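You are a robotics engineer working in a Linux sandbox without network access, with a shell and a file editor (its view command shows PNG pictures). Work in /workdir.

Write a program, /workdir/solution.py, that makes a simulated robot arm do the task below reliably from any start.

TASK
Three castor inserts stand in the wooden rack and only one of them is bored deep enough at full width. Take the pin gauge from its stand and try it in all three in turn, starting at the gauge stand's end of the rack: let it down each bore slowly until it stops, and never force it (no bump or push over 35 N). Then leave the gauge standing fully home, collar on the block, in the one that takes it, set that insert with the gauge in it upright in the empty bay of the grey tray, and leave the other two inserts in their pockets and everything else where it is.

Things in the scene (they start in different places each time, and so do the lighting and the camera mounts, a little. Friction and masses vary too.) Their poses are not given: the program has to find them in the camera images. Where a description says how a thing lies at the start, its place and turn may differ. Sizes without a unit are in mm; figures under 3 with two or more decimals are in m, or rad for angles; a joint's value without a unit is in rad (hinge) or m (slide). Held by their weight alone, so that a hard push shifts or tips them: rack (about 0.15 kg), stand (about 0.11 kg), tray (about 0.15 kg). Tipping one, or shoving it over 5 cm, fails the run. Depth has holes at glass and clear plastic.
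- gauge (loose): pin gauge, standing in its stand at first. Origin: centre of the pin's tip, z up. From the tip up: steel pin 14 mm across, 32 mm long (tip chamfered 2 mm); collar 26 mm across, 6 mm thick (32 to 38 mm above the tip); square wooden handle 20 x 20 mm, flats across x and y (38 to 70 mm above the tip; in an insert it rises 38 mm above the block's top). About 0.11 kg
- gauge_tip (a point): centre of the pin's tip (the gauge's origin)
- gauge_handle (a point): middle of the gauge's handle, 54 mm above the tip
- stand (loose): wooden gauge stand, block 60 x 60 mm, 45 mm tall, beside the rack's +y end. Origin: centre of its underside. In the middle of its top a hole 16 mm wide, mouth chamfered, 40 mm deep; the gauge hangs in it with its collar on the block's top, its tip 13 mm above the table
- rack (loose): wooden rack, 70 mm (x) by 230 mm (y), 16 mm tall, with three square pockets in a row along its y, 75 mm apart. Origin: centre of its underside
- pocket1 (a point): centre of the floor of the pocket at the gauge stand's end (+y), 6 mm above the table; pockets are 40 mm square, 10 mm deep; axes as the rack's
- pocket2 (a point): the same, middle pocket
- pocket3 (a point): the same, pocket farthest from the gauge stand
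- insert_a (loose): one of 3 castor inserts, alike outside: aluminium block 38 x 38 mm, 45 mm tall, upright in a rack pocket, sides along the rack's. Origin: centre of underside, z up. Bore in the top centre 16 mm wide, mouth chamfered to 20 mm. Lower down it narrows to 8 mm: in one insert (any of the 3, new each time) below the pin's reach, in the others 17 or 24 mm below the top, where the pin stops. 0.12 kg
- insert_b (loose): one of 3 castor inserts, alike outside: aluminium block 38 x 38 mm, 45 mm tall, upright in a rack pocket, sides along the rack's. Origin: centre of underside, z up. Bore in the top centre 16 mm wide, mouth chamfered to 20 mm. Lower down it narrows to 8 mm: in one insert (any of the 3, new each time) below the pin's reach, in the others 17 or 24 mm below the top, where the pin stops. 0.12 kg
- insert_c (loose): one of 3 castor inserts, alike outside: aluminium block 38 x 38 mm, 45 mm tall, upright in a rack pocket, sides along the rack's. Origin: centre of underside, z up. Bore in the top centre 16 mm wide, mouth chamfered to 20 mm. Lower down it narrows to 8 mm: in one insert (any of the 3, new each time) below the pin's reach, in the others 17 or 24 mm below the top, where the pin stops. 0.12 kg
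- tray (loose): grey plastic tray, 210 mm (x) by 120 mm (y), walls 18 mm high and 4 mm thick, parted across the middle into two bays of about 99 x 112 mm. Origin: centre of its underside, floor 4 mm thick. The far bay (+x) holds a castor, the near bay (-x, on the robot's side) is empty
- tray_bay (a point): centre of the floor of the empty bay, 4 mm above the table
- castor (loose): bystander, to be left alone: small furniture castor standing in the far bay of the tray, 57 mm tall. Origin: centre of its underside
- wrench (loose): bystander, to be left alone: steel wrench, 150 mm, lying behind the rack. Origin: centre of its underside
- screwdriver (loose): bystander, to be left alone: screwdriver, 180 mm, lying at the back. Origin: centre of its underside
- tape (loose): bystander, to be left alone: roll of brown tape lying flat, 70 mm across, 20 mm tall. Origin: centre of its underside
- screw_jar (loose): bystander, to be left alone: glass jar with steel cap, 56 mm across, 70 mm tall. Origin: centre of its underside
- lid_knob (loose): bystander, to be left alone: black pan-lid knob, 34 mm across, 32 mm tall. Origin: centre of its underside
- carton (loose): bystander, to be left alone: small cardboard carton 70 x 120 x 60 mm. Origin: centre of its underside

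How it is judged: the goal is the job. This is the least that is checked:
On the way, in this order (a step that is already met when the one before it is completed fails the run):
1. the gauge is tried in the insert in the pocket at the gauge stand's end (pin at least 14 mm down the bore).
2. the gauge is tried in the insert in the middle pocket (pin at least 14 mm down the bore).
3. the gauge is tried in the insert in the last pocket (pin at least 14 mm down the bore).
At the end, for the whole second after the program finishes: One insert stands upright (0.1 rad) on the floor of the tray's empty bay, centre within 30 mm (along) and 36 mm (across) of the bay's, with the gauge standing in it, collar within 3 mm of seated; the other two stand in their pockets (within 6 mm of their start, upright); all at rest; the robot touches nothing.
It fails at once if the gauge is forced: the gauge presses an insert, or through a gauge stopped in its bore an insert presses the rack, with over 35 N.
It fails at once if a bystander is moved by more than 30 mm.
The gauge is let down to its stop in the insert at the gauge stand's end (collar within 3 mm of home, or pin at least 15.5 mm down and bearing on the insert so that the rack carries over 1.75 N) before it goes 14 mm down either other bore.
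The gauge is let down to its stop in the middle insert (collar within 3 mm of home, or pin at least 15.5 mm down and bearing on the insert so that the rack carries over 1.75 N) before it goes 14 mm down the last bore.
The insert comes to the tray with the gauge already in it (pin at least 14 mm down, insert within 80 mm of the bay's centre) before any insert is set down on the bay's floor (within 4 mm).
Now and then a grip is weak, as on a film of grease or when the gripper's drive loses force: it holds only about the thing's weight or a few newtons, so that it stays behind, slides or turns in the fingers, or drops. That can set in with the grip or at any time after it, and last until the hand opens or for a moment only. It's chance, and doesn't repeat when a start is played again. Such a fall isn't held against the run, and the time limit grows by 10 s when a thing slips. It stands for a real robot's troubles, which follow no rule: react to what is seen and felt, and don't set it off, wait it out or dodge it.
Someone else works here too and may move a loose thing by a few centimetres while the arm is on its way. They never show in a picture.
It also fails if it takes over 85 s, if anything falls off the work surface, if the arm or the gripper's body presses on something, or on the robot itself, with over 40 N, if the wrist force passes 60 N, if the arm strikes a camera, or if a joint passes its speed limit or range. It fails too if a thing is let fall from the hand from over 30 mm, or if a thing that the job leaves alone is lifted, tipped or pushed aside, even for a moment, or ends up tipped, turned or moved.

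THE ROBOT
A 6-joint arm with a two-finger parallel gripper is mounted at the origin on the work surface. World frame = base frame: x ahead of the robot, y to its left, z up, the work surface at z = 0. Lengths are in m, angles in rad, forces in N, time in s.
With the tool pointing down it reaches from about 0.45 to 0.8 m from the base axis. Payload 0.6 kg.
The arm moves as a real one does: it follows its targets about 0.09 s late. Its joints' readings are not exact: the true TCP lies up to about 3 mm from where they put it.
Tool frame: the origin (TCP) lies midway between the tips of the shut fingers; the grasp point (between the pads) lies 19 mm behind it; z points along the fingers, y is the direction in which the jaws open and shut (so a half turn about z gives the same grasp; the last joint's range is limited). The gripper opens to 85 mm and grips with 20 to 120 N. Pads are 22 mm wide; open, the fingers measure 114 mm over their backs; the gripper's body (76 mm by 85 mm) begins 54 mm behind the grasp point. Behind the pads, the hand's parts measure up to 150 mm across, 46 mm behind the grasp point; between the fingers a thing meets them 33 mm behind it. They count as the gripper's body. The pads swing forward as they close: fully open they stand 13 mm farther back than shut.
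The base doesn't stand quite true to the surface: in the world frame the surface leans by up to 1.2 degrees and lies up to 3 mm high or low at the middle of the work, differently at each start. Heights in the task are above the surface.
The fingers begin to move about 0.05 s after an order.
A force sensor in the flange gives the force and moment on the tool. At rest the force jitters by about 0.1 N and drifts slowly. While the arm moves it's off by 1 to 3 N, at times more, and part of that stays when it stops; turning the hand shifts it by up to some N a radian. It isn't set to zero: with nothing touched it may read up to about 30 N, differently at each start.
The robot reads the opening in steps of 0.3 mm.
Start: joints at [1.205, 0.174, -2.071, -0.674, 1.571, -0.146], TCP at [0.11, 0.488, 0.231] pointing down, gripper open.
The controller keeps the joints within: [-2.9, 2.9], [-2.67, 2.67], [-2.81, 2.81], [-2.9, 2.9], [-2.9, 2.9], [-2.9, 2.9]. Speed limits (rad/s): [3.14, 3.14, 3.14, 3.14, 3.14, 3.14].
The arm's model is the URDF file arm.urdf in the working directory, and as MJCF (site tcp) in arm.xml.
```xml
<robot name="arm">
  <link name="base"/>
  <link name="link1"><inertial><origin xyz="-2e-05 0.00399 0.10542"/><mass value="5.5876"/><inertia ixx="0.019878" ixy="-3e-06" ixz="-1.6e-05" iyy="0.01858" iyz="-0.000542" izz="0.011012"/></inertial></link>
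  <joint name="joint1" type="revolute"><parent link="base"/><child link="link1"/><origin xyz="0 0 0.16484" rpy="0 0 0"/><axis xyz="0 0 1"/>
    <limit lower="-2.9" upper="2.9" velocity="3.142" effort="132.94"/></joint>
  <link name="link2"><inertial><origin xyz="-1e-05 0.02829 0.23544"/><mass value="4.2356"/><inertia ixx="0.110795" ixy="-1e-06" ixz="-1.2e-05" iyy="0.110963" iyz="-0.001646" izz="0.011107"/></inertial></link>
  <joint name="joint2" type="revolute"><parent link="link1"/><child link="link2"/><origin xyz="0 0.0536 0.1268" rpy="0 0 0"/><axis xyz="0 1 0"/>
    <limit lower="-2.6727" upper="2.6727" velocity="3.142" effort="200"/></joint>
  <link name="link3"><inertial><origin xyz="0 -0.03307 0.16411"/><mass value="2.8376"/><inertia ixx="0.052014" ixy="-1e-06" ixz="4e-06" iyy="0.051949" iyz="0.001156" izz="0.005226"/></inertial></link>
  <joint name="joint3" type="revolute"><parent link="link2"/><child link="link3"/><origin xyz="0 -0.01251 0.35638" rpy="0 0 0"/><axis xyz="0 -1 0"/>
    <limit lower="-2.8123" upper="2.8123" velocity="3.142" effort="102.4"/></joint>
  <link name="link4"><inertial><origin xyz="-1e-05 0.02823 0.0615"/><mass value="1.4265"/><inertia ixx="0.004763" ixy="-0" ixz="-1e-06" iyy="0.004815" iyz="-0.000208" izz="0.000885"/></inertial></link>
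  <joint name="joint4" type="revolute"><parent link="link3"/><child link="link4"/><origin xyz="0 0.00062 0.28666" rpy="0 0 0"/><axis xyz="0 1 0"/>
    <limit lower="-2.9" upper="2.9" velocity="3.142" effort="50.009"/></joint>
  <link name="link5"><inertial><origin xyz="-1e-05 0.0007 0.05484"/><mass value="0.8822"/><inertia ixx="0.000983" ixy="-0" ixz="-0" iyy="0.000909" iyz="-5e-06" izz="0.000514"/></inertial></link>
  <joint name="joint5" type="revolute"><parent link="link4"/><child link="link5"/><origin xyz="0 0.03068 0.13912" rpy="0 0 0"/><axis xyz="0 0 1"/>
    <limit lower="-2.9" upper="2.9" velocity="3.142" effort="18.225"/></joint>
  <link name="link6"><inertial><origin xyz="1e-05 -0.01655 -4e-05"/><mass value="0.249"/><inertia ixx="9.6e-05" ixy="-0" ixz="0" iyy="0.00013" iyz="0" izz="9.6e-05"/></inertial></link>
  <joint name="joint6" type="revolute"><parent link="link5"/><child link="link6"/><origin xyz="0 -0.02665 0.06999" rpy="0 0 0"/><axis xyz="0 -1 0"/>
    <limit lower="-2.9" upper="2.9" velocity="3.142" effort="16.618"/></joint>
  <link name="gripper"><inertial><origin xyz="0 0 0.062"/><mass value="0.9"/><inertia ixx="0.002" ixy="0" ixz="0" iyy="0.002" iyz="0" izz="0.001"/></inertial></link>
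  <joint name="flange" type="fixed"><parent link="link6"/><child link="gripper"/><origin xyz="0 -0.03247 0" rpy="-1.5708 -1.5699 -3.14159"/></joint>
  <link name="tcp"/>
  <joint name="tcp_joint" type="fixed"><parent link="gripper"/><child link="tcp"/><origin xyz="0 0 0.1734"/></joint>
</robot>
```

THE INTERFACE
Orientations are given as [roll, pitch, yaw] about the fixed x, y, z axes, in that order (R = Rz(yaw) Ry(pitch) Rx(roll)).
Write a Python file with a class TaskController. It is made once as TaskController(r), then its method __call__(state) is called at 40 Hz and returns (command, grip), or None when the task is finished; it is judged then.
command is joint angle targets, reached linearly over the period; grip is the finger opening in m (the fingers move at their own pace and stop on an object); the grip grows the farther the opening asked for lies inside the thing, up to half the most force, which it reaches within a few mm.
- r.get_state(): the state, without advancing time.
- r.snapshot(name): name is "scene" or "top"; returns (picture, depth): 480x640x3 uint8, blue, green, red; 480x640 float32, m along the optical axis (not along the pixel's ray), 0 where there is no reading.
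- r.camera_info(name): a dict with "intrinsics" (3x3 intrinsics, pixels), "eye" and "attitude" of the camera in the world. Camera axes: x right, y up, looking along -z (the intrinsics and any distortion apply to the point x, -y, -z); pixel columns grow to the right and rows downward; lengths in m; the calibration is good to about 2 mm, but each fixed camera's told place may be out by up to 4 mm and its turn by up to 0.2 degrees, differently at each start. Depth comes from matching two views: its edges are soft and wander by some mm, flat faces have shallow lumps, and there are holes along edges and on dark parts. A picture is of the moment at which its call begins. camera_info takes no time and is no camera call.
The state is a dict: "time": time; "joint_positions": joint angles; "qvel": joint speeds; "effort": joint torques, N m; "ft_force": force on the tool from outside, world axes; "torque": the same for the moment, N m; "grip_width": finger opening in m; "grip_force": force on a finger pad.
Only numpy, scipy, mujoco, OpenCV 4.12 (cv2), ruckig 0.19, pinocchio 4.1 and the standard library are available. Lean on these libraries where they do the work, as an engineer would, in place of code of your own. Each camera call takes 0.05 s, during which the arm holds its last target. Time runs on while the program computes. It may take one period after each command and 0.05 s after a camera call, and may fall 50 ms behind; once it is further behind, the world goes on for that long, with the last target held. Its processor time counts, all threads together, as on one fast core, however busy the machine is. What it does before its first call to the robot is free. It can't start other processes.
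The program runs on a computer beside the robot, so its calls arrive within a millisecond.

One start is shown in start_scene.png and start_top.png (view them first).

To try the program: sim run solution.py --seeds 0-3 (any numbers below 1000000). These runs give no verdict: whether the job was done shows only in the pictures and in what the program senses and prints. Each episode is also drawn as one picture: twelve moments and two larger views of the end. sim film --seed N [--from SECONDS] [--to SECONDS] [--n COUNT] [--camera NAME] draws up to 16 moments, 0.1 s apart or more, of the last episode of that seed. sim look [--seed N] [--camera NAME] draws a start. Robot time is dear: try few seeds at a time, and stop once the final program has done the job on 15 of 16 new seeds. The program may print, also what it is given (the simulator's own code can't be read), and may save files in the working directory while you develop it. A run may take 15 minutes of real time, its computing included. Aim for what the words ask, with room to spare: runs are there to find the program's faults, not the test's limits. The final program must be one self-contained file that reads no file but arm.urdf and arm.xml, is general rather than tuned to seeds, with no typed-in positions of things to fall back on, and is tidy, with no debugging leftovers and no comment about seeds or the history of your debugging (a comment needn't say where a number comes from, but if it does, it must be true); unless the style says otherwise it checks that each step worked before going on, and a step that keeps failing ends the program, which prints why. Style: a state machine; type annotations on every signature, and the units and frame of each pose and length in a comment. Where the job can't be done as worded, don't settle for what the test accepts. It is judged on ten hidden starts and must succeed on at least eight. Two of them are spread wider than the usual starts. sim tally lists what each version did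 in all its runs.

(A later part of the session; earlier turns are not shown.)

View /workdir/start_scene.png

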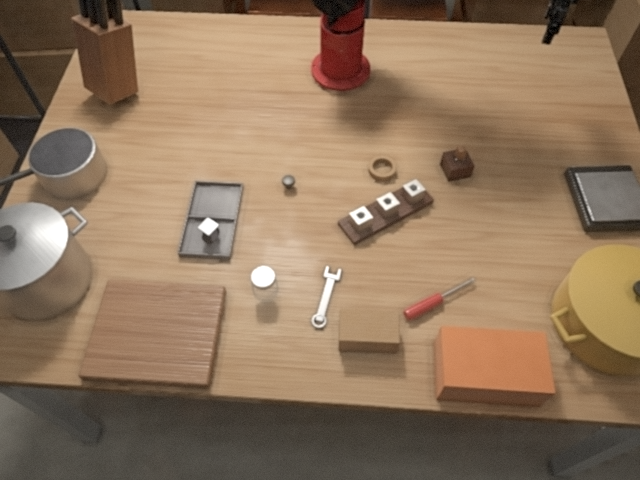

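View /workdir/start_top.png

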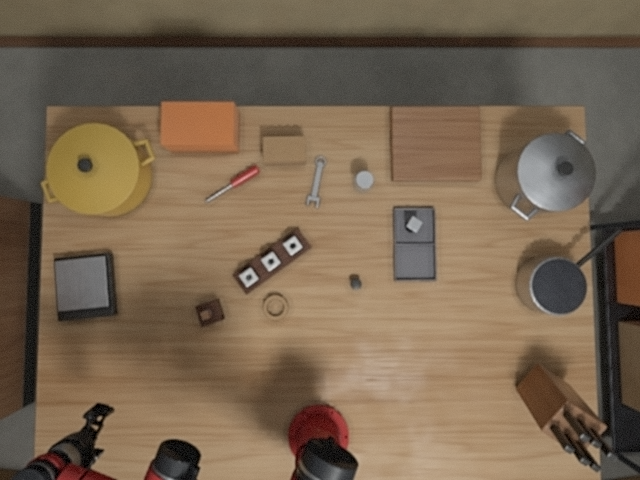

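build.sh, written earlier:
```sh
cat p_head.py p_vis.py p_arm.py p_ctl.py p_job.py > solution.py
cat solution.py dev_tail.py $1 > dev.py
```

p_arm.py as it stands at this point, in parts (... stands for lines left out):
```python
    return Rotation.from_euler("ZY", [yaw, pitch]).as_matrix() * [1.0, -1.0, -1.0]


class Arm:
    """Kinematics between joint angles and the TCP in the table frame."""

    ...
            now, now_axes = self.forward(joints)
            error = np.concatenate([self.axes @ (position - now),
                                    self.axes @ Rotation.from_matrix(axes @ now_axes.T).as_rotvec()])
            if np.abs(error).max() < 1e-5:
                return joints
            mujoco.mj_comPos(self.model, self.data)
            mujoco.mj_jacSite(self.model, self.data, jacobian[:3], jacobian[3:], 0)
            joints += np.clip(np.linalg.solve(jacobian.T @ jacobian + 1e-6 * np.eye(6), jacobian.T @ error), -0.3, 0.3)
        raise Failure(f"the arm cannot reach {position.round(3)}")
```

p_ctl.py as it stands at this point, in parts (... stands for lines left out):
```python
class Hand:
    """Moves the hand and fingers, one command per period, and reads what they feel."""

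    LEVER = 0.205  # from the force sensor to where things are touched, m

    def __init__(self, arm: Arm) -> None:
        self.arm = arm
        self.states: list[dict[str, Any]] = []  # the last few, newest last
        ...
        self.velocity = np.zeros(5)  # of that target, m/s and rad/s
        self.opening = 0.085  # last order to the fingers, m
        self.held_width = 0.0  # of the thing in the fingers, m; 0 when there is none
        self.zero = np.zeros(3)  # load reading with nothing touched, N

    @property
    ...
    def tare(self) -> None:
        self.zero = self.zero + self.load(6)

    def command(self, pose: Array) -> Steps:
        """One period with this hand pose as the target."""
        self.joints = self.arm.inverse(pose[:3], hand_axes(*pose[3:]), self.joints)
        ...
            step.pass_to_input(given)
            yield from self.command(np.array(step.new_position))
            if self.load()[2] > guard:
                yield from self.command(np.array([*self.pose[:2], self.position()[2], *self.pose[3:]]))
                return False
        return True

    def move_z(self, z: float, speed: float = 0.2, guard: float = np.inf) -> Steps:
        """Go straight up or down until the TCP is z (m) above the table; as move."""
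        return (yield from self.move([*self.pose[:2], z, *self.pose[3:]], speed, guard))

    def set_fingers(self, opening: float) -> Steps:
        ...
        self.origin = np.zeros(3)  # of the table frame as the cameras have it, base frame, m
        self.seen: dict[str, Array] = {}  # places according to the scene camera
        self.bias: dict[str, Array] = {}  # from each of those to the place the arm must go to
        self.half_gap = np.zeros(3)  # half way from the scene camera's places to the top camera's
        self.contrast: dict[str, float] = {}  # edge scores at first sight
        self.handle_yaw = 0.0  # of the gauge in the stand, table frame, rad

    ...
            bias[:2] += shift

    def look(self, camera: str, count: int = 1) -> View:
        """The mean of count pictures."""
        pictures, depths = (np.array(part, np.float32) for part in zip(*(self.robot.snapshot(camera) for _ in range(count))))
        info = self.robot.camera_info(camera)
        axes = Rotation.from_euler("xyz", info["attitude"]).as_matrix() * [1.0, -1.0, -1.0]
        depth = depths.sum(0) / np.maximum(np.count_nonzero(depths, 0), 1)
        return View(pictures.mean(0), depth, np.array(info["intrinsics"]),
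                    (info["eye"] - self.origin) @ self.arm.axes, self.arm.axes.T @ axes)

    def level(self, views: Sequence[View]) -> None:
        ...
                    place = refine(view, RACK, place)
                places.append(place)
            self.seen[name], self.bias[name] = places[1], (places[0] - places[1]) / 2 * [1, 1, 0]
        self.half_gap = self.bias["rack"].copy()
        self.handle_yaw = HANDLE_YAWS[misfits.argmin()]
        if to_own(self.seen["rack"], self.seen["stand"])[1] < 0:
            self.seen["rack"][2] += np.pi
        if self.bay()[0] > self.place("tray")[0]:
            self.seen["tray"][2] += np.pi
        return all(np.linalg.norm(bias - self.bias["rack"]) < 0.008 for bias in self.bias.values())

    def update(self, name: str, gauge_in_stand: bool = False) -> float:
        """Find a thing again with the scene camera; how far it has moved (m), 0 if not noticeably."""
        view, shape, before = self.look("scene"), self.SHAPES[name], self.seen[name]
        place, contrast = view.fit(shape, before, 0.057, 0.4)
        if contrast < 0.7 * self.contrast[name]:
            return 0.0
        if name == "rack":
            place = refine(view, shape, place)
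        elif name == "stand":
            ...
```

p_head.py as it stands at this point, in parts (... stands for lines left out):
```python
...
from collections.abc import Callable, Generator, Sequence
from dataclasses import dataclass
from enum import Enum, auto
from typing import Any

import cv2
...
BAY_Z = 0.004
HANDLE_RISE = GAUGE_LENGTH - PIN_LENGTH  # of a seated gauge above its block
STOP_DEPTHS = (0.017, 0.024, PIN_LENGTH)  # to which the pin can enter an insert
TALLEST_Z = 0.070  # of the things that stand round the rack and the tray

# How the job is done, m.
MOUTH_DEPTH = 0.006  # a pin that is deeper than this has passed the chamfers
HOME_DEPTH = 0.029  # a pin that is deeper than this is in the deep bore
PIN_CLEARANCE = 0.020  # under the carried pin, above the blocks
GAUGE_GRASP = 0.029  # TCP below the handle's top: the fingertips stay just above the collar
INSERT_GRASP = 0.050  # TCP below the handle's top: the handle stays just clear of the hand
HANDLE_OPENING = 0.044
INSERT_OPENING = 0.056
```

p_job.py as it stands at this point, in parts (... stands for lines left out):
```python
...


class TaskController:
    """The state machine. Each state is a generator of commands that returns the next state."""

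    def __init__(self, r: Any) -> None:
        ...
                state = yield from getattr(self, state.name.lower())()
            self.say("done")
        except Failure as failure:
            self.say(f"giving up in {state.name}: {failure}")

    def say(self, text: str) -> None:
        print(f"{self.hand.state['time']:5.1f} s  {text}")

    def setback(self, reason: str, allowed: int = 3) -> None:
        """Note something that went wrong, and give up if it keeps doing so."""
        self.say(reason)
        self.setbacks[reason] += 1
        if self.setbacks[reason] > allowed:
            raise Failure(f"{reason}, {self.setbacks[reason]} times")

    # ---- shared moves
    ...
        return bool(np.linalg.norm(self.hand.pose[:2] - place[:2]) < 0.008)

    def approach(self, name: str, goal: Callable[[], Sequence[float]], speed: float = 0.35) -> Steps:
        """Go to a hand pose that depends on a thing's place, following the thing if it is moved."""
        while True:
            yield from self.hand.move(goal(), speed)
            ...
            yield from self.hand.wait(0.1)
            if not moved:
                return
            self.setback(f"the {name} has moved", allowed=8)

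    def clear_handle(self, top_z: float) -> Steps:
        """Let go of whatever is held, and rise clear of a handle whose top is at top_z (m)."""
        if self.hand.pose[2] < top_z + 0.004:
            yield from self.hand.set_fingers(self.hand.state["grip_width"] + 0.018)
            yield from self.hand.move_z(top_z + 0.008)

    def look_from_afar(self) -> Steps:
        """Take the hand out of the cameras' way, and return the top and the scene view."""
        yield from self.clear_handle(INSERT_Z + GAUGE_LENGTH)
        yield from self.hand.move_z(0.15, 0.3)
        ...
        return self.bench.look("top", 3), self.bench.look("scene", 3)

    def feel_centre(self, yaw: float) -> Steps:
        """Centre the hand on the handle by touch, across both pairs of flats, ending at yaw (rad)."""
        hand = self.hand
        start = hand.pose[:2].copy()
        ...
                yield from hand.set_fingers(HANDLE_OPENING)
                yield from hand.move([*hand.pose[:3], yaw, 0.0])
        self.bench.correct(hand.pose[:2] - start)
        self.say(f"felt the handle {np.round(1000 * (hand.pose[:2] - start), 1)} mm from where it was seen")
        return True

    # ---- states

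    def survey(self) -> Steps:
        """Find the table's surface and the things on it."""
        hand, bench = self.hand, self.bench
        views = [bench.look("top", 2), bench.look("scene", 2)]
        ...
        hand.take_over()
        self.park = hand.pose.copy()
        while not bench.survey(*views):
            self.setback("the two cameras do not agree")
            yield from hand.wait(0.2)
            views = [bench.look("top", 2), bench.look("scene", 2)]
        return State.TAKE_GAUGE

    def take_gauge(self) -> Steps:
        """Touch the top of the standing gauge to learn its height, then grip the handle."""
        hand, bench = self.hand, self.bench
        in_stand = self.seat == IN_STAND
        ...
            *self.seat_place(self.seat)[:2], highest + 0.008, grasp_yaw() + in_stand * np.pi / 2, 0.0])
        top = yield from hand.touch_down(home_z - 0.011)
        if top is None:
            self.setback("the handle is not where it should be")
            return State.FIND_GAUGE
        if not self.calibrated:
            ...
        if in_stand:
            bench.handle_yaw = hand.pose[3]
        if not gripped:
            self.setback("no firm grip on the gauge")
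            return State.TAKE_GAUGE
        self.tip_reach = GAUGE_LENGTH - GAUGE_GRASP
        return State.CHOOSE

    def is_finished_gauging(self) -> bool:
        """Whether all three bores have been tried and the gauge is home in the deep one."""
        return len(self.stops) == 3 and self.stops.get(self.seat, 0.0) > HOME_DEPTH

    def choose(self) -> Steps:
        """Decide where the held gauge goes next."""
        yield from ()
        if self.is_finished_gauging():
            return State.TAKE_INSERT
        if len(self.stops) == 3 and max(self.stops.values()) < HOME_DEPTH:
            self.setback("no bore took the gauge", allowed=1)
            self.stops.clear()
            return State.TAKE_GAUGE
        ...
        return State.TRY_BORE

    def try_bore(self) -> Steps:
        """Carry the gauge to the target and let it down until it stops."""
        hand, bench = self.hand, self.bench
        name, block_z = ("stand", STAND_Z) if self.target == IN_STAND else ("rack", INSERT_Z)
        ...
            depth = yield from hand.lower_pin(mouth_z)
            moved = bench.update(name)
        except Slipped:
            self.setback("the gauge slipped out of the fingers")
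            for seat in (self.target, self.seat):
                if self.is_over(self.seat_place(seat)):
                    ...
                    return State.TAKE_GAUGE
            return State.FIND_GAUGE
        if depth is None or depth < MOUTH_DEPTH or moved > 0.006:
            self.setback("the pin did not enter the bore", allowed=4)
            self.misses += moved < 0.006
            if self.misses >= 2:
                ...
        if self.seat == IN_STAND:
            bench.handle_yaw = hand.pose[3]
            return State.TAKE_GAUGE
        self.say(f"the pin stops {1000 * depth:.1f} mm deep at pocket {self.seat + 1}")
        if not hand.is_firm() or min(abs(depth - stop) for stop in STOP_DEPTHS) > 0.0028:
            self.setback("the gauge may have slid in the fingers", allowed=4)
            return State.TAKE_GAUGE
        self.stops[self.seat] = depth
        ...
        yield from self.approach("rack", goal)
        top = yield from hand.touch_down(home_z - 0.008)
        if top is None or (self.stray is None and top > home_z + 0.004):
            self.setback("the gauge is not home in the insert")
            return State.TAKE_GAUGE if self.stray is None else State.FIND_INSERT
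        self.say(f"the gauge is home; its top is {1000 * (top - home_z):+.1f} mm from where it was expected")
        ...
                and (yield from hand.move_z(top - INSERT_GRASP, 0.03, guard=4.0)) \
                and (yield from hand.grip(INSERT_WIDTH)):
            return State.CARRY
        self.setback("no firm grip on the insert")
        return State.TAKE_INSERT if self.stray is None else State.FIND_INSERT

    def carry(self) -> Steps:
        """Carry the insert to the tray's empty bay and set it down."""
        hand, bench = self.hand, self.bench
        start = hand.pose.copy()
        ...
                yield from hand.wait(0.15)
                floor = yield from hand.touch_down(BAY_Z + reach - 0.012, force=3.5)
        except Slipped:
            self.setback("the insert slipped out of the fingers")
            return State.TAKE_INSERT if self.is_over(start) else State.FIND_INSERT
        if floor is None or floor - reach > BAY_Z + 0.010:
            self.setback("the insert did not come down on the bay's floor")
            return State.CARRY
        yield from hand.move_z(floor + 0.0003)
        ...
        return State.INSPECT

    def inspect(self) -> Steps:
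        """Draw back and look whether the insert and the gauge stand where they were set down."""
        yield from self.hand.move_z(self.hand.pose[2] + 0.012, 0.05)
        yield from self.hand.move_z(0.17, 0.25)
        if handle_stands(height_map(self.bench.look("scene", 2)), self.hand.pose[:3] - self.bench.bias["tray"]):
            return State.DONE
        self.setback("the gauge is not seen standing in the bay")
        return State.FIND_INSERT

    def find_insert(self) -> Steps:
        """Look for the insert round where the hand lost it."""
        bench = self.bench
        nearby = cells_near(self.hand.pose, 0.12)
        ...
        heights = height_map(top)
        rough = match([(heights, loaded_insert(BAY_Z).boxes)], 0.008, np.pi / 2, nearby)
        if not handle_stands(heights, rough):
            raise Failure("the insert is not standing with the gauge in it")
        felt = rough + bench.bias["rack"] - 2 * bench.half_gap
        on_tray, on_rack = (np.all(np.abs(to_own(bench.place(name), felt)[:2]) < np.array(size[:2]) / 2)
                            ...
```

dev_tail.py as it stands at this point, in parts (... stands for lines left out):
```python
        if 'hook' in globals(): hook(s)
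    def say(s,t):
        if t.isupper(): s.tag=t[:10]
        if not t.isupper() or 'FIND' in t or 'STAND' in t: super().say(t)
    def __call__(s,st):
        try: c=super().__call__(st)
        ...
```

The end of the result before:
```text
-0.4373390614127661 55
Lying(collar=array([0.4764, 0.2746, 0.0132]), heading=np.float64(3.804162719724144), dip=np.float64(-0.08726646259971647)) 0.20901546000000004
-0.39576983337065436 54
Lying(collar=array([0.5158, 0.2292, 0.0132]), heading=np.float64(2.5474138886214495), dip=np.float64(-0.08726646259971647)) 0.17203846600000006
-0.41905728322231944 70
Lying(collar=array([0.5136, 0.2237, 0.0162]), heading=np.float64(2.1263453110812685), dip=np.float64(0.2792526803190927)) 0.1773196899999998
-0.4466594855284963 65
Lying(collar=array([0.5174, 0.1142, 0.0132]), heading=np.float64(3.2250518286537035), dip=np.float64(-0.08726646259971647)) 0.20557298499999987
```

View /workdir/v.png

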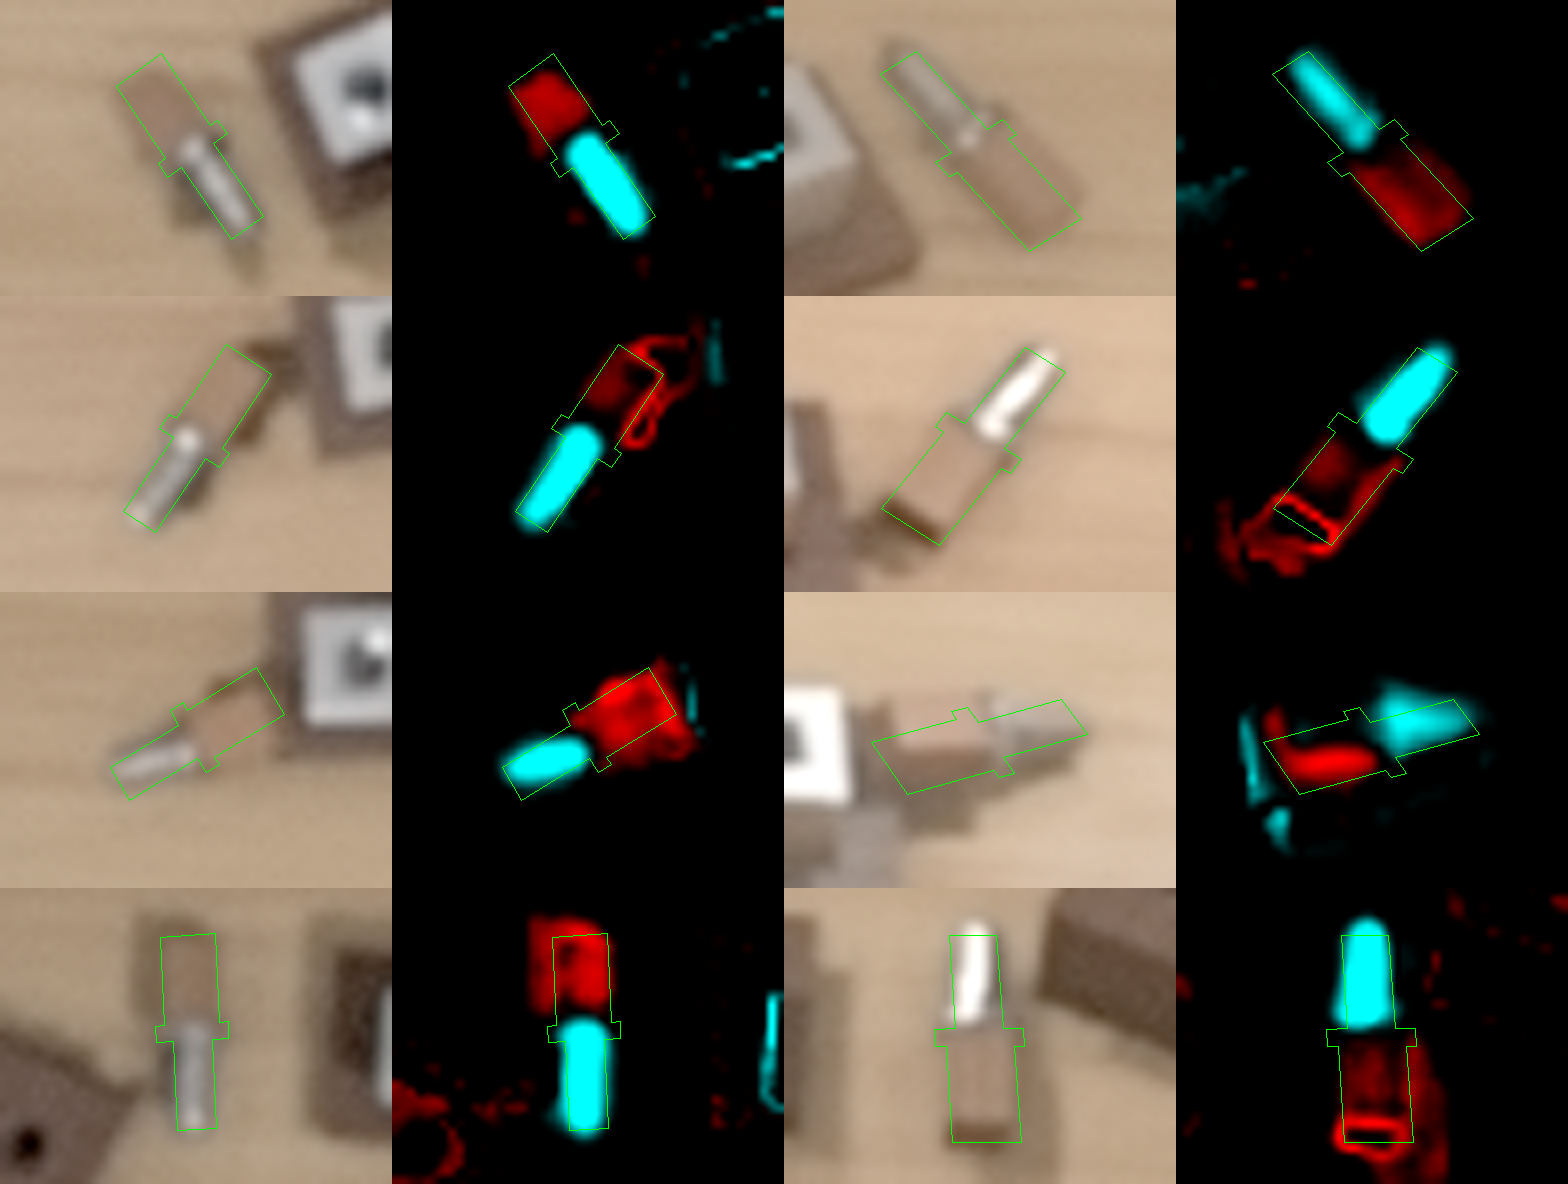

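```bash
cd /workdir; sed -i '/print(result.fun/d' p_fall.py; cat >> p_fall.py <<'E'


def hand_outline(opening: float) -> Array:
    """Points on the outside of the hand at a finger opening (m), tool frame, m."""
    sections = [(back, 0.012, opening / 2, opening / 2 + 0.013) for back in (0.0, 0.010, 0.020, 0.030)]
    sections += [(0.042, 0.018, 0.0, 0.052), (0.054, 0.020, 0.0, 0.066), (0.065, 0.020, 0.0, 0.075)]
    sections += [(back, 0.040, 0.0, 0.060) for back in (0.073, 0.095, 0.120, 0.150)]
    return np.array([(x, side * y, -back) for back, half, inner, outer in sections for side in (-1, 1)
                     for x in np.linspace(-half, half, 5) for y in np.linspace(inner, outer, 5)])


@dataclass
class Ground:
    """What stands round a fallen gauge, table frame."""

    solids: Sequence[tuple[Array, Box]]  # the rack, the inserts and the stand, with their places
    others: Array  # height map of everything else, m
    bare: Array  # for each map cell, how far the table is bare round it, m

    def is_clear(self, pose: Array, opening: float) -> bool:
        """Whether the hand can come straight down to a hand pose at a finger opening (m)."""
        points = pose[:3] + hand_outline(opening) @ hand_axes(*pose[3:]).T
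        cells = np.clip(np.rint((points[:, :2] - MAP_ORIGIN) / MAP_CELL).astype(int), 0, np.array(MAP_SHAPE) - 1)
        return bool(np.all(points[:, 2] > np.maximum(surface_z(points, self.solids), self.others[*cells.T]) + 0.0015))


@dataclass
class Hold:
    """How the gauge sits in the fingers."""

    tip: Array  # of the pin, tool frame, m
    level_pitch: float  # of the hand when the gauge is level, rad
    sense: int  # 1 if the level pin then points along the hand's yaw, -1 if against it

    @classmethod
    def of(cls, gauge: Lying, pose: Array) -> Hold:
        """The hold that closing the fingers at a hand pose gives on a lying gauge."""
        sense = 1 if np.cos(gauge.heading - pose[3]) > 0 else -1
        return cls((gauge.points(0.0) - pose[:3]) @ hand_axes(*pose[3:]), pose[4] - sense * gauge.dip, sense)

    def pose(self, tip: Sequence[float], yaw: float, dip: float = np.pi / 2) -> Array:
        """The hand pose with this yaw that puts the tip (table frame, m) there, the pin dipping by dip (rad)."""
        pitch = self.level_pitch + self.sense * dip
        return np.array([*(np.array(tip) - hand_axes(yaw, pitch) @ self.tip), yaw, pitch])
E
python - <<'E'
def rep(s,a,b):
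    assert a in s,a
    return s.replace(a,b)
s=open('p_arm.py').read()
s=rep(s,'''            if np.abs(error).max() < 1e-5:
                return joints
''','''            if np.abs(error).max() < 1e-5:
                if np.any(np.abs(joints) > self.model.jnt_range[:, 1] - 0.05):
                    break
                return joints
''')
s+='''
    def can_follow(self, poses: Sequence[Array], joints: Array) -> bool:
        """Whether straight moves through hand poses keep the elbow bent and the wrist well above the table."""
        for start, end in zip(poses, poses[1:]):
            for pose in np.linspace(start, end, 8):
                try:
                    joints = self.inverse(pose[:3], hand_axes(*pose[3:]), joints)
                except Failure:
                    return False
                if joints[2] > -0.7 or abs(np.sin(joints[4])) < 0.35 or self.data.xpos[4:, 2].min() < 0.12:
                    return False
        return True
'''
open('p_arm.py','w').write(s)

s=open('p_ctl.py').read()
s=rep(s,'''    LEVER = 0.205  # from the force sensor to where things are touched, m

''','')
s=rep(s,"self.zero = np.zeros(3)  # load reading with nothing touched, N","self.zero = np.zeros(6)  # force (N) and moment (N m) read with nothing touched")
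a=s.index('    def load(');b=s.index('    def command(')
s=s[:a]+'''    def wrench(self, count: int) -> Array:
        """Mean force (N) and moment (N m) read over the last count periods."""
        return np.mean([[*state["ft_force"], *state["torque"]] for state in self.states[-count:]], 0)

    def load(self, count: int = 2) -> Array:
        """Force (N, table frame) on the pin or fingertips since the last tare, over count periods.

        The sideways part comes from the moment, which motion disturbs less than the force.
        """
        _, _, push, about_x, about_y, _ = self.wrench(count) - self.zero
        lever = TOOL_LENGTH * hand_axes(*self.pose[3:])[:, 2] - [0.0, 0.0, PIN_LENGTH]
        return np.array([(lever[0] * push + about_y) / lever[2], (lever[1] * push - about_x) / lever[2], push])

    def tare(self) -> None:
        self.zero = self.wrench(6)

    def can_follow(self, *poses: Array) -> bool:
        return self.arm.can_follow([self.pose, *poses], self.joints)

'''+s[b:]
s=rep(s,'''        return View(pictures.mean(0), depth, np.array(info["intrinsics"]),
                    (info["eye"] - self.origin) @ self.arm.axes, self.arm.axes.T @ axes)''','''        eye = (info["eye"] - self.origin) @ self.arm.axes - (camera == "top") * self.top_shift
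        return View(pictures.mean(0), depth, np.array(info["intrinsics"]), eye, self.arm.axes.T @ axes)''')
s=rep(s,'''"""The mean of count pictures."""''','''"""The mean of count pictures, registered with the scene camera's."""''')
s=rep(s,'''        self.half_gap = np.zeros(3)  # half way from the scene camera's places to the top camera's
''','''        self.top_shift = np.zeros(3)  # from the scene camera's places to the top camera's, m
        self.first_views: Sequence[View] = ()  # top and scene
''')
s=rep(s,'''        self.half_gap = self.bias["rack"].copy()
''','')
s=rep(s,'''        return all(np.linalg.norm(bias - self.bias["rack"]) < 0.008 for bias in self.bias.values())
''','''        gaps = {name: np.linalg.norm(bias - self.bias["rack"]) for name, bias in self.bias.items()}
        if gaps["stand"] > 0.004 or gaps["tray"] > 0.010:
            return False
        self.top_shift, self.first_views = 2 * self.bias["rack"], (top, scene)
        return True

    def solids(self, places: dict[str, Array]) -> list[tuple[Array, Box]]:
        """The boxes of the rack, the inserts and the stand, each with its owner's place."""
        return [(places[name], box) for name in ("rack", "stand") for box in self.SHAPES[name].boxes]

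    def ground(self, top: View, gauge: Lying) -> Ground:
        """What the top view shows round a lying gauge, in the places the arm must go to."""
        bias = self.bias["rack"]
        moved = View(top.picture, top.depth, top.intrinsics, top.eye + bias, top.axes)
        solids = self.solids({name: place + bias for name, place in self.seen.items()})
        heights = height_map(moved) * ~cells_near(gauge.collar, 0.044)
        known = cv2.dilate(surface_z(np.pad(map_grid(), ((0, 0), (0, 0), (0, 1))), solids), np.ones((9, 9))) > 0
        others = cv2.dilate(heights * (heights > 0.013) * ~known, np.ones((3, 3)))
        grey = cv2.blur(grey_map(moved), (2, 2)) * ~cells_near(gauge.collar, 0.044) > 0.5
        free = ~(known | grey | (others > 0))
        return Ground(solids, others, MAP_CELL * cv2.distanceTransform(free.astype(np.uint8), cv2.DIST_L2, 3))
''')
s=rep(s,'''        if contrast < 0.7 * self.contrast[name]:
            return 0.0
''','''        unmoved = view.edge_score(shape.visible_edges(before, view.eye), before[2], before[None, :2])[0]
        far = np.linalg.norm((place - before)[:2]) > 0.006
        if contrast < 0.75 * self.contrast[name] or (far and contrast < 1.1 * unmoved):
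            return 0.0  # too much of it is hidden to tell
''')
open('p_ctl.py','w').write(s)
s=open('p_head.py').read()
s=rep(s,"PIN_CLEARANCE = 0.020  # under the carried pin, above the blocks\n","CARRY_Z = TALLEST_Z + 0.009  # of the underside of whatever is carried\n")
s=rep(s,"HANDLE_OPENING = 0.044\n","HANDLE_OPENING = 0.044\nLYING_OPENING = 0.034\n")
s=rep(s,"TALLEST_Z =","TOOL_LENGTH = 0.1734  # from the flange to the TCP\nTALLEST_Z =")
open('p_head.py','w').write(s)
E
cat > p_job.py <<'E'
class State(Enum):
    SURVEY = auto()
    TAKE_GAUGE = auto()
    CHOOSE = auto()
    TRY_BORE = auto()
    CHECK_HOME = auto()
    TAKE_INSERT = auto()
    CARRY = auto()
    INSPECT = auto()
    FIND_GAUGE = auto()
    PICK_UP_GAUGE = auto()
    FIND_INSERT = auto()
    DONE = auto()


IN_STAND = -1  # a seat of the gauge; the others are the pockets 0, 1 and 2
STRAIGHT_HOLD = Hold(np.array([0.0, 0.0, GAUGE_LENGTH - GAUGE_GRASP]), -np.pi / 2, 1)


class TaskController:
    """The state machine. Each state is a generator of commands that returns the next state."""

    def __init__(self, r: Any) -> None:
        arm = Arm()
        self.hand = Hand(arm)
        self.bench = Bench(r, arm)
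        self.park = np.zeros(5)  # hand pose that leaves the cameras a clear view
        self.calibrated = False  # whether the table's height has been felt
        self.seat = IN_STAND  # where the gauge stands, or last stood
        self.target = 0  # the seat it goes to next
        self.hold = STRAIGHT_HOLD
        self.fresh_grip = False  # whether the gauge has been gripped anew since its last try
        self.misses = 0  # tries in a row that did not enter the bore
        self.stops: dict[int, float] = {}  # how deep the pin went at each pocket, m
        self.doubted: set[int] = set()  # pockets to be tried once more
        self.fallen: tuple[Lying, Ground] | None = None
        self.insert = np.zeros(3)  # place of the insert that takes the gauge
        self.handle_top = 0.0  # of the gauge in that insert, m above the table
        self.setbacks: Counter[str] = Counter()
        self.steps = self.run()

    def __call__(self, state: dict[str, Any]) -> Command | None:
        self.hand.observe(state)
        return next(self.steps, None)

    def run(self) -> Steps:
        state = State.SURVEY
        try:
            while state is not State.DONE:
                self.say(state.name)
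                state = yield from getattr(self, state.name.lower())()
            self.say("done")
        except Failure as failure:
            self.say(f"giving up in {state.name}: {failure}")

    def say(self, text: str) -> None:
        print(f"{self.hand.state['time']:5.1f} s  {text}")

    def setback(self, reason: str, allowed: int = 3) -> None:
        """Note something that went wrong, and give up if it keeps doing so."""
        self.say(reason)
        self.setbacks[reason] += 1
        if self.setbacks[reason] > allowed:
            raise Failure(f"{reason}, {self.setbacks[reason]} times")

    # ---- helpers and shared moves

    def seat_place(self, seat: int) -> Array:
        return self.bench.place("stand") if seat == IN_STAND else self.bench.pocket(seat)

    def is_over(self, place: Array) -> bool:
        return bool(np.linalg.norm(self.hand.pose[:2] - place[:2]) < 0.008)

    def is_gauged(self) -> bool:
        """Whether all three bores have been tried and the gauge is home in the deep one."""
        return len(self.stops) == 3 and self.stops.get(self.seat, 0.0) > HOME_DEPTH

    def note_stop(self, depth: float) -> None:
        """Record that the pin stopped depth (m) down the bore it is in."""
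        self.stops[self.seat] = depth
        self.doubted.discard(self.seat)

    def has_moved(self, name: str) -> float:
        """Look at a thing again; how far it has moved, m."""
        moved = self.bench.update(name, gauge_in_stand=self.seat == IN_STAND and not self.hand.held_width)
        if moved:
            self.setback(f"the {name} has moved", allowed=10)
        return moved

    def approach(self, name: str, goal: Callable[[], Sequence[float]], speed: float = 0.35) -> Steps:
        """Go to a hand pose that depends on a thing's place, following the thing if it is moved."""
        moved = True
        while moved:
            yield from self.hand.move(goal(), speed)
            yield from self.hand.wait(0.15)
            moved = self.has_moved(name)
            yield from self.hand.wait(0.1)

    def clear_handle(self, top_z: float) -> Steps:
        """Let go of whatever is held, and rise clear of a handle whose top is at top_z (m)."""
        hand = self.hand
        clear_z = top_z + 0.008 + 0.015 * abs(np.sin(hand.pose[4]))
        if hand.pose[2] < clear_z - 0.004:
            yield from hand.set_fingers(max(hand.opening, hand.state["grip_width"] + 0.018))
            yield from hand.move_z(clear_z)

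    def look_from_afar(self) -> Steps:
        """Take the hand out of the cameras' way, and return the top and the scene view."""
        yield from self.clear_handle(INSERT_Z + GAUGE_LENGTH)
        yield from self.hand.move(self.park, 0.5)
        yield from self.hand.wait(0.15)
        for name in self.bench.seen:
            self.has_moved(name)
        return self.bench.look("top", 3), self.bench.look("scene", 3)

    def feel_centre(self, yaw: float) -> Steps:
        """Centre the hand on the handle by touch, across both pairs of flats, ending at yaw (rad)."""
        hand = self.hand
        start = hand.pose[:2].copy()
        for last in (False, True):
            yield from hand.wait(0.3)
            shift = yield from hand.feel_offset(HANDLE_WIDTH + 0.0006)
            if shift is None:
                return False
            yield from hand.move(hand.pose + [*shift, 0, 0, 0])
            if not last:
                yield from hand.grip(HANDLE_WIDTH)  # squares the handle up with the jaws
                yield from hand.set_fingers(HANDLE_OPENING)
                yield from hand.move([*hand.pose[:3], yaw, 0.0])
        self.bench.correct(hand.pose[:2] - start)
        self.say(f"felt the handle {np.round(1000 * (hand.pose[:2] - start), 1)} mm from where it was seen")
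        return True

    def plan_grasp(self, gauge: Lying, ground: Ground, leans: Sequence[float]) -> Array | None:
        """A free hand pose on a lying gauge's handle, leaning towards the pin by one of leans (degrees)."""
        yaw = wrap(gauge.heading, np.pi)
        sense = np.cos(gauge.heading - yaw)
        for rise, station, lean in product((0.0, 0.003), (0.052, 0.058), np.radians(leans)):
            pose = np.array([*gauge.points(station), yaw, -sense * lean])
            pose[2] += rise - 0.007 * np.cos(2 * lean)
            if ground.is_clear(pose, LYING_OPENING) and self.hand.can_follow(at_height(pose, 0.13), pose):
                return pose
        return None

    def grasp_lying(self, pose: Array, via_z: float) -> Steps:
        """Come down from a TCP height via_z (m) to a hand pose and grip the handle there; True if held."""
        hand = self.hand
        hand.opening = LYING_OPENING
        yield from hand.move(at_height(pose, via_z))
        yield from hand.wait(0.15)
        hand.tare()
        return ((yield from hand.move_z(min(via_z, pose[2] + 0.025), 0.08, guard=6.0))
                and (yield from hand.move_z(pose[2], 0.025, guard=4.0))
                and (yield from hand.grip(HANDLE_WIDTH)))

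    def lay_out(self, hold: Hold, ground: Ground) -> Steps:
        """Lay the held gauge on bare table, across the arm: how it lies, and the grasp to stand it up."""
        hand = self.hand
        spots = map_grid()[::3, ::3][ground.bare[::3, ::3] > 0.055]
        spots = spots[np.abs(np.linalg.norm(spots, axis=1) - 0.56) < 0.09]
        for spot in spots[np.argsort(np.linalg.norm(spots - hand.pose[:2], axis=1))][:40]:
            for quarter in sorted((-np.pi / 2, np.pi / 2), key=lambda angle: abs(angle - hand.pose[3])):
                yaw = np.arctan2(spot[1], spot[0]) + quarter
                gauge = come_to_rest(np.array([*spot, yaw + (hold.sense < 0) * np.pi]), [])
                pose = hold.pose(gauge.points(0.0), yaw, gauge.dip)
                grasp = self.plan_grasp(gauge, ground, [45.0])
                if grasp is not None and ground.is_clear(pose + [0, 0, 0.003, 0, 0], LYING_OPENING):
                    yield from hand.draw_out(CARRY_Z + 0.02)
                    yield from hand.move(at_height(pose, hand.pose[2]))
                    yield from hand.move_z(pose[2] + 0.012)
                    yield from hand.wait(0.15)
                    yield from hand.touch_down(pose[2] - 0.008)
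                    yield from hand.set_fingers(LYING_OPENING)
                    yield from hand.move_z(0.045)
                    return gauge, grasp
        raise Failure("there is no room to lay the gauge down")

    # ---- states

    def survey(self) -> Steps:
        """Find the table's surface and the things on it."""
        hand, bench = self.hand, self.bench
        views = [bench.look("top", 2), bench.look("scene", 2)]
        bench.level(views)
        hand.take_over()
        self.park = hand.pose.copy()
        while not bench.survey(*views):
            self.setback("the two cameras do not agree")
            yield from hand.wait(0.2)
            views = [bench.look("top", 3), bench.look("scene", 3)]
        return State.TAKE_GAUGE

    def take_gauge(self) -> Steps:
        """Touch the top of the standing gauge to learn its height, then grip the handle."""
        hand, bench = self.hand, self.bench
        in_stand = self.seat == IN_STAND
        name = "stand" if in_stand else "rack"
        home_z = (STAND_Z if in_stand else INSERT_Z) + HANDLE_RISE
        highest = home_z + (0.005 if in_stand else PIN_LENGTH - STOP_DEPTHS[0])
        yield from self.clear_handle(highest)
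        hover_z = max(highest + 0.008, hand.pose[2] if self.is_over(self.seat_place(self.seat)) else 0.0)
        hand.opening = 0.0

        def yaw() -> float:
            return wrap(bench.handle_yaw, np.pi / 2) if in_stand else wrap(bench.place("rack")[2], np.pi)

        yield from self.approach(name, lambda: [
            *self.seat_place(self.seat)[:2], hover_z, yaw() + in_stand * np.pi / 2, 0.0])
        top = yield from hand.touch_down(home_z - 0.012)
        if top is None:
            self.setback("the handle is not where it should be")
            return State.TAKE_GAUGE if self.has_moved(name) > 0.006 else State.FIND_GAUGE
        if not self.calibrated:
            hand.shift_surface(top - home_z)
            top, self.calibrated = home_z, True
        depth = home_z + PIN_LENGTH - top
        if not in_stand and depth > STOP_DEPTHS[0] - 0.003:
            self.say(f"the gauge stands {1000 * depth:.1f} mm deep at pocket {self.seat + 1}")
            self.note_stop(depth)
            if self.is_gauged():
                self.insert, self.handle_top = bench.pocket(self.seat), top
                return State.TAKE_INSERT
        yield from hand.move_z(top + 0.003)
        yield from hand.set_fingers(HANDLE_OPENING)
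        gripped = ((yield from hand.move_z(top - GAUGE_GRASP, 0.06, guard=5.0))
                   and (not in_stand or (yield from self.feel_centre(yaw())))
                   and (yield from hand.grip(HANDLE_WIDTH)))
        if not gripped:
            self.setback("no firm grip on the gauge")
            return State.TAKE_GAUGE
        if in_stand:
            bench.handle_yaw = hand.pose[3]
        self.hold, self.fresh_grip = STRAIGHT_HOLD, True
        return State.CHOOSE

    def choose(self) -> Steps:
        """Decide where the held gauge goes next."""
        yield from ()
        if self.is_gauged():
            return State.CHECK_HOME
        untried = [pocket for pocket in range(3) if pocket not in self.stops]
        if untried:
            self.target = untried[0]
        elif max(self.stops.values()) > HOME_DEPTH:
            self.target = max(self.stops, key=self.stops.get)
        elif self.doubted:
            self.target = max(self.doubted, key=self.stops.get)
        else:
            self.setback("no bore took the gauge", allowed=1)
            self.doubted = set(self.stops) - {self.seat}
            return State.CHOOSE if self.fresh_grip else State.TAKE_GAUGE
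        return State.TRY_BORE

    def try_bore(self) -> Steps:
        """Carry the gauge to the target and let it down until it stops."""
        hand, bench, hold = self.hand, self.bench, self.hold
        name, block_z = ("stand", STAND_Z) if self.target == IN_STAND else ("rack", INSERT_Z)

        def hover(quarters: int) -> Array:
            yaw = wrap(bench.place("rack")[2], np.pi) + quarters * np.pi / 2
            return hold.pose([*self.seat_place(self.target)[:2], CARRY_Z], yaw)

        try:
            yield from hand.draw_out(hover(0)[2])
            turns = [0] if hold is STRAIGHT_HOLD else [k for k in (1, -1, 0, 2, -2) if hand.can_follow(hover(k))]
            if not turns:
                raise Failure("the arm cannot stand the gauge up over the bore")
            quarters = min(turns, key=lambda k: (k % 2 == 0, abs(hover(k)[3] - hand.pose[3])))
            yield from self.approach(name, lambda: hover(quarters), 0.25)
            depth = yield from hand.lower_pin(hand.pose[2] - CARRY_Z + block_z)
            displaced = self.has_moved(name) > 0.006
        except Slipped:
            self.setback("the gauge slipped out of the fingers")
            for seat in (self.target, self.seat):
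                if self.is_over(self.seat_place(seat)):
                    self.seat = seat
                    return State.TAKE_GAUGE
            return State.FIND_GAUGE
        self.fresh_grip = False
        if depth is None or depth < MOUTH_DEPTH or displaced:
            self.setback("the pin did not enter the bore", allowed=4)
            self.misses += not displaced
            if self.misses >= 2:
                self.target = IN_STAND  # to be gripped afresh there
            return State.TRY_BORE
        self.seat, self.misses = self.target, 0
        if self.seat == IN_STAND:
            bench.handle_yaw = hand.pose[3]
        if self.seat == IN_STAND or hold is not STRAIGHT_HOLD:
            return State.TAKE_GAUGE
        self.say(f"the pin stops {1000 * depth:.1f} mm deep at pocket {self.seat + 1}")
        if not hand.is_firm() or min(abs(depth - stop) for stop in STOP_DEPTHS) > 0.0025:
            self.setback("the gauge may have slid in the fingers", allowed=4)
            return State.TAKE_GAUGE
        self.note_stop(depth)
        bench.bias["rack"][:2] += hand.pose[:2] - self.seat_place(self.seat)[:2]
        return State.CHOOSE

    def check_home(self) -> Steps:
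        """Let go of the gauge, and feel whether it stands as low as one that is home."""
        home_z = INSERT_Z + HANDLE_RISE
        yield from self.clear_handle(home_z + 0.002)
        self.hand.opening = 0.0
        yield from self.approach("rack", lambda: [
            *self.bench.pocket(self.seat)[:2], home_z + 0.010, wrap(self.bench.place("rack")[2], np.pi), 0.0])
        top = yield from self.hand.touch_down(home_z - 0.008)
        if top is None or top > home_z + PIN_LENGTH - HOME_DEPTH:
            self.setback("the gauge is not home")
            return State.TAKE_GAUGE
        self.say(f"the gauge is home at pocket {self.seat + 1}, {1000 * (home_z + PIN_LENGTH - top):.1f} mm deep")
        self.insert, self.handle_top = self.bench.pocket(self.seat), top
        return State.TAKE_INSERT

    def take_insert(self) -> Steps:
        """Grip the insert by its top, over the standing gauge."""
        hand = self.hand
        grasp_z = self.handle_top - INSERT_GRASP
        in_place = self.is_over(self.insert)
        if hand.pose[2] > self.handle_top - 0.005:
            yield from hand.move([*self.insert[:2], self.handle_top + (0.003 if in_place else 0.025),
                                  wrap(self.insert[2], np.pi), 0.0])
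        yield from hand.set_fingers(INSERT_OPENING + (0.0 if in_place else 0.010))
        yield from hand.wait(0.15)
        hand.tare()
        if hand.pose[2] < grasp_z + 0.016 or (yield from hand.move_z(grasp_z + 0.016, 0.07, guard=6.0)):
            yield from hand.move_z(grasp_z, 0.03, guard=4.0)
        if hand.pose[2] < grasp_z + 0.006 and (yield from hand.grip(INSERT_WIDTH)):
            return State.CARRY
        self.setback("no firm grip on the insert")
        return State.TAKE_INSERT if abs(hand.state["grip_width"] - INSERT_WIDTH) < 0.003 else State.FIND_INSERT

    def carry(self) -> Steps:
        """Carry the insert to the tray's empty bay and set it down."""
        hand, bench = self.hand, self.bench
        reach = INSERT_HEIGHT + HANDLE_RISE - INSERT_GRASP  # from the TCP down to the insert's underside, m
        try:
            yield from hand.draw_out(CARRY_Z + reach)
            yield from self.approach("tray", lambda: [
                *bench.bay()[:2], hand.pose[2], wrap(bench.bay()[2], np.pi), 0.0], 0.2)
            hand.tare()
            floor = None
            if (yield from hand.move_z(TRAY_SIZE[2] + 0.006 + reach, 0.07, guard=6.0)):
                yield from hand.wait(0.05)
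                if self.has_moved("tray"):
                    return State.CARRY
                yield from hand.wait(0.1)
                floor = yield from hand.touch_down(BAY_Z + reach - 0.012, force=3.5)
        except Slipped:
            self.setback("the insert slipped out of the fingers")
            stayed = self.is_over(self.insert) and hand.pose[2] < self.handle_top - INSERT_GRASP + 0.018
            return State.TAKE_INSERT if stayed else State.FIND_INSERT
        if floor is None or floor - reach > BAY_Z + 0.011:
            self.setback("the insert did not come down on the bay's floor")
            return State.CARRY
        yield from hand.move_z(floor + 0.0003)
        yield from hand.set_fingers(INSERT_OPENING)
        return State.INSPECT

    def inspect(self) -> Steps:
        """Draw back and look whether the insert and the gauge stand where they were set down."""
        yield from self.hand.move_z(0.17, 0.2)
        if handle_stands(height_map(self.bench.look("scene", 2)), self.hand.pose[:3] - self.bench.bias["tray"]):
            return State.DONE
        self.setback("the gauge is not seen standing in the bay")
        return State.FIND_INSERT

    def find_gauge(self) -> Steps:
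        """Look for the gauge: standing in a seat, or lying round where the hand lost it."""
        bench = self.bench
        nearby = cells_near(self.hand.pose, 0.25)
        views = yield from self.look_from_afar()
        heights = height_map(views[0])
        for seat in (IN_STAND, 0, 1, 2):
            if handle_stands(heights, self.seat_place(seat) - bench.bias["rack"]):
                self.seat = seat
                return State.TAKE_GAUGE
        evidence = [gauge_evidence(view, before) for view, before in zip(views, bench.first_views)]
        gauge = find_lying(views, evidence, nearby & ~cells_near(bench.seen["stand"], 0.03), bench.solids(bench.seen))
        if gauge is None:
            raise Failure("the gauge is not to be seen")
        gauge.collar += bench.bias["rack"]
        self.fallen = gauge, bench.ground(views[0], gauge)
        return State.PICK_UP_GAUGE

    def pick_up_gauge(self) -> Steps:
        """Grip the lying gauge with the hand leaning, so that leaning the other way stands it up."""
        gauge, ground = self.fallen
        via_z = 0.13
        try:
            grasp = self.plan_grasp(gauge, ground, [45.0, 38.0]) if gauge.dip < 0 else None
            if grasp is None:
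                first = self.plan_grasp(gauge, ground, [0.0, 15.0, -15.0, 30.0, -30.0])
                if first is None:
                    raise Failure("the fingers cannot get at the fallen gauge")
                if (yield from self.grasp_lying(first, via_z)):
                    gauge, grasp = yield from self.lay_out(Hold.of(gauge, first), ground)
                    via_z = self.hand.pose[2]
            if grasp is not None and (yield from self.grasp_lying(grasp, via_z)):
                self.hold = Hold.of(gauge, grasp)
                return State.TRY_BORE
        except Slipped:
            self.setback("the gauge slipped out of the fingers")
        self.setback("the fallen gauge was not picked up", allowed=2)
        return State.FIND_GAUGE

    def find_insert(self) -> Steps:
        """Look for the insert round where the hand lost it."""
        bench = self.bench
        nearby = cells_near(self.hand.pose, 0.12)
        top, scene = yield from self.look_from_afar()
        heights = height_map(top)
        rough = match([(heights, loaded_insert(BAY_Z).boxes)], 0.008, np.pi / 2, nearby)
        if not handle_stands(heights, rough):
            raise Failure("the insert is not standing with the gauge in it")
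        on_tray, on_rack = (np.all(np.abs(to_own(bench.seen[name], rough)[:2]) < np.array(size[:2]) / 2)
                            for name, size in (("tray", TRAY_SIZE), ("rack", RACK_SIZE)))
        floor_z = BAY_Z if on_tray else POCKET_Z if on_rack else 0.0
        shape = loaded_insert(floor_z)
        self.insert = refine(scene, shape, scene.fit(shape, rough, 0.012, np.pi / 4)[0]) + bench.bias["rack"]
        rack_yaw = wrap(bench.place("rack")[2], np.pi)
        self.insert[2] = rack_yaw + wrap(self.insert[2] - rack_yaw, np.pi / 2)
        if np.all(np.abs(to_own(bench.bay(), self.insert)[:2]) < 0.018):
            return State.DONE
        self.handle_top = floor_z + INSERT_HEIGHT + HANDLE_RISE
        return State.TAKE_INSERT
E
python - <<'E'
s=open('p_head.py').read().replace("from typing","from itertools import product\nfrom typing");open('p_head.py','w').write(s)
s=open('p_arm.py').read().replace("class Arm:",'''def at_height(pose: Array, z: float) -> Array:
    """A hand pose moved straight up or down to a TCP height z (m)."""
    return np.array([*pose[:2], z, *pose[3:]])


class Arm:''');open('p_arm.py','w').write(s)
s=open('p_ctl.py').read().replace("np.array([*self.pose[:2], self.position()[2], *self.pose[3:]])","at_height(self.pose, self.position()[2])").replace("[*self.pose[:2], z, *self.pose[3:]]","at_height(self.pose, z)");open('p_ctl.py','w').write(s)
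E
sed -i 's/p_arm.py p_ctl.py/p_arm.py p_ctl.py/; s/p_ctl.py/p_fall.py p_ctl.py/' build.sh
sed -i "s/'FIND' in t or/'FIND' in t or 'PICK' in t or/" dev_tail.py
sh build.sh inj_drop.py; sim run dev.py --seeds 7-10
```

```text
seed 7: ran (17.2 s, 1.25 s of it while the program computed)
  peaks (forces smoothed over 0.04 s; joint_speed as a share of its limit): {'wrist_N': 9.78, 'joint_speed': 0.51}
  printed:
    id 353e0f
      9.7 s  felt the handle [1.3 0.6] mm from where it was seen
    INJECT 11.9583
     12.4 s  the gauge slipped out of the fingers
     12.4 s  FIND_GAUGE
     14.5 s  PICK_UP_GAUGE
     14.5 s  giving up in PICK_UP_GAUGE: the fingers cannot get at the fallen gauge
    moved {'stand': [-1.0, 0.1, -0.1], 'rack': [0.1, -0.2, 0.0], 'tray': [-1.2, -1.4, -0.2]}
seed 8: ran (82.93 s, 4.08 s of it while the program computed)
  peaks (forces smoothed over 0.04 s; joint_speed as a share of its limit): {'wrist_N': 10.21, 'joint_speed': 1.0}
  printed:
    id b7d326
     10.2 s  felt the handle [-5.9  1.6] mm from where it was seen
    INJECT 12.5167
     12.9 s  the gauge slipped out of the fingers
     12.9 s  FIND_GAUGE
     15.2 s  PICK_UP_GAUGE
     22.5 s  the gauge slipped out of the fingers
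     22.5 s  FIND_GAUGE
     25.3 s  PICK_UP_GAUGE
     46.1 s  the gauge stands 32.4 mm deep at pocket 1
     54.3 s  the pin stops 24.7 mm deep at pocket 2
     60.0 s  the pin stops 18.0 mm deep at pocket 3
     66.9 s  the pin stops 32.3 mm deep at pocket 1
     69.4 s  the gauge is home at pocket 1, 32.3 mm deep
     81.1 s  done
    moved {'stand': [0.3, -0.2, 0.4], 'rack': [-0.1, 0.2, 0.0], 'tray': [-0.5, 0.8, 0.1]}
seed 9: ran (18.32 s, 1.69 s of it while the program computed)
  peaks (forces smoothed over 0.04 s; joint_speed as a share of its limit): {'wrist_N': 7.6, 'joint_speed': 0.51}
  printed:
    id 4c0b80
     10.2 s  felt the handle [-5.1  0.1] mm from where it was seen
    INJECT 12.675
     13.1 s  the gauge slipped out of the fingers
     13.1 s  FIND_GAUGE
     15.4 s  the stand has moved
     15.4 s  PICK_UP_GAUGE
     15.4 s  giving up in PICK_UP_GAUGE: the fingers cannot get at the fallen gauge
    moved {'stand': [0.5, 0.8, -0.3], 'rack': [0.2, -0.3, -0.1], 'tray': [-0.3, -0.0, 0.5]}
seed 10: ran (77.07 s, 3.17 s of it while the program computed)
  peaks (forces smoothed over 0.04 s; joint_speed as a share of its limit): {'wrist_N': 7.26, 'joint_speed': 0.91}
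  printed:
    id a29b1a
      9.9 s  felt the handle [-2.8 -0.8] mm from where it was seen
    INJECT 12.2583
     12.7 s  the gauge slipped out of the fingers
     12.7 s  FIND_GAUGE
     14.9 s  PICK_UP_GAUGE
     42.9 s  the gauge stands 16.8 mm deep at pocket 1
     51.4 s  the pin stops 23.5 mm deep at pocket 2
     60.9 s  the pin stops 29.6 mm deep at pocket 3
     63.3 s  the gauge is home at pocket 3, 32.0 mm deep
     75.2 s  done
    moved {'stand': [-0.3, 0.5, 0.3], 'rack': [0.1, 0.3, -0.2], 'tray': [-0.2, -1.1, -0.2]}
seed 7 drawn, picture: /workdir/pics/film_28_7.png
seed 8 drawn, picture: /workdir/pics/film_28_8.png
seed 9 drawn, picture: /workdir/pics/film_28_9.png
seed 10 drawn, picture: /workdir/pics/film_28_10.png
4 run
```

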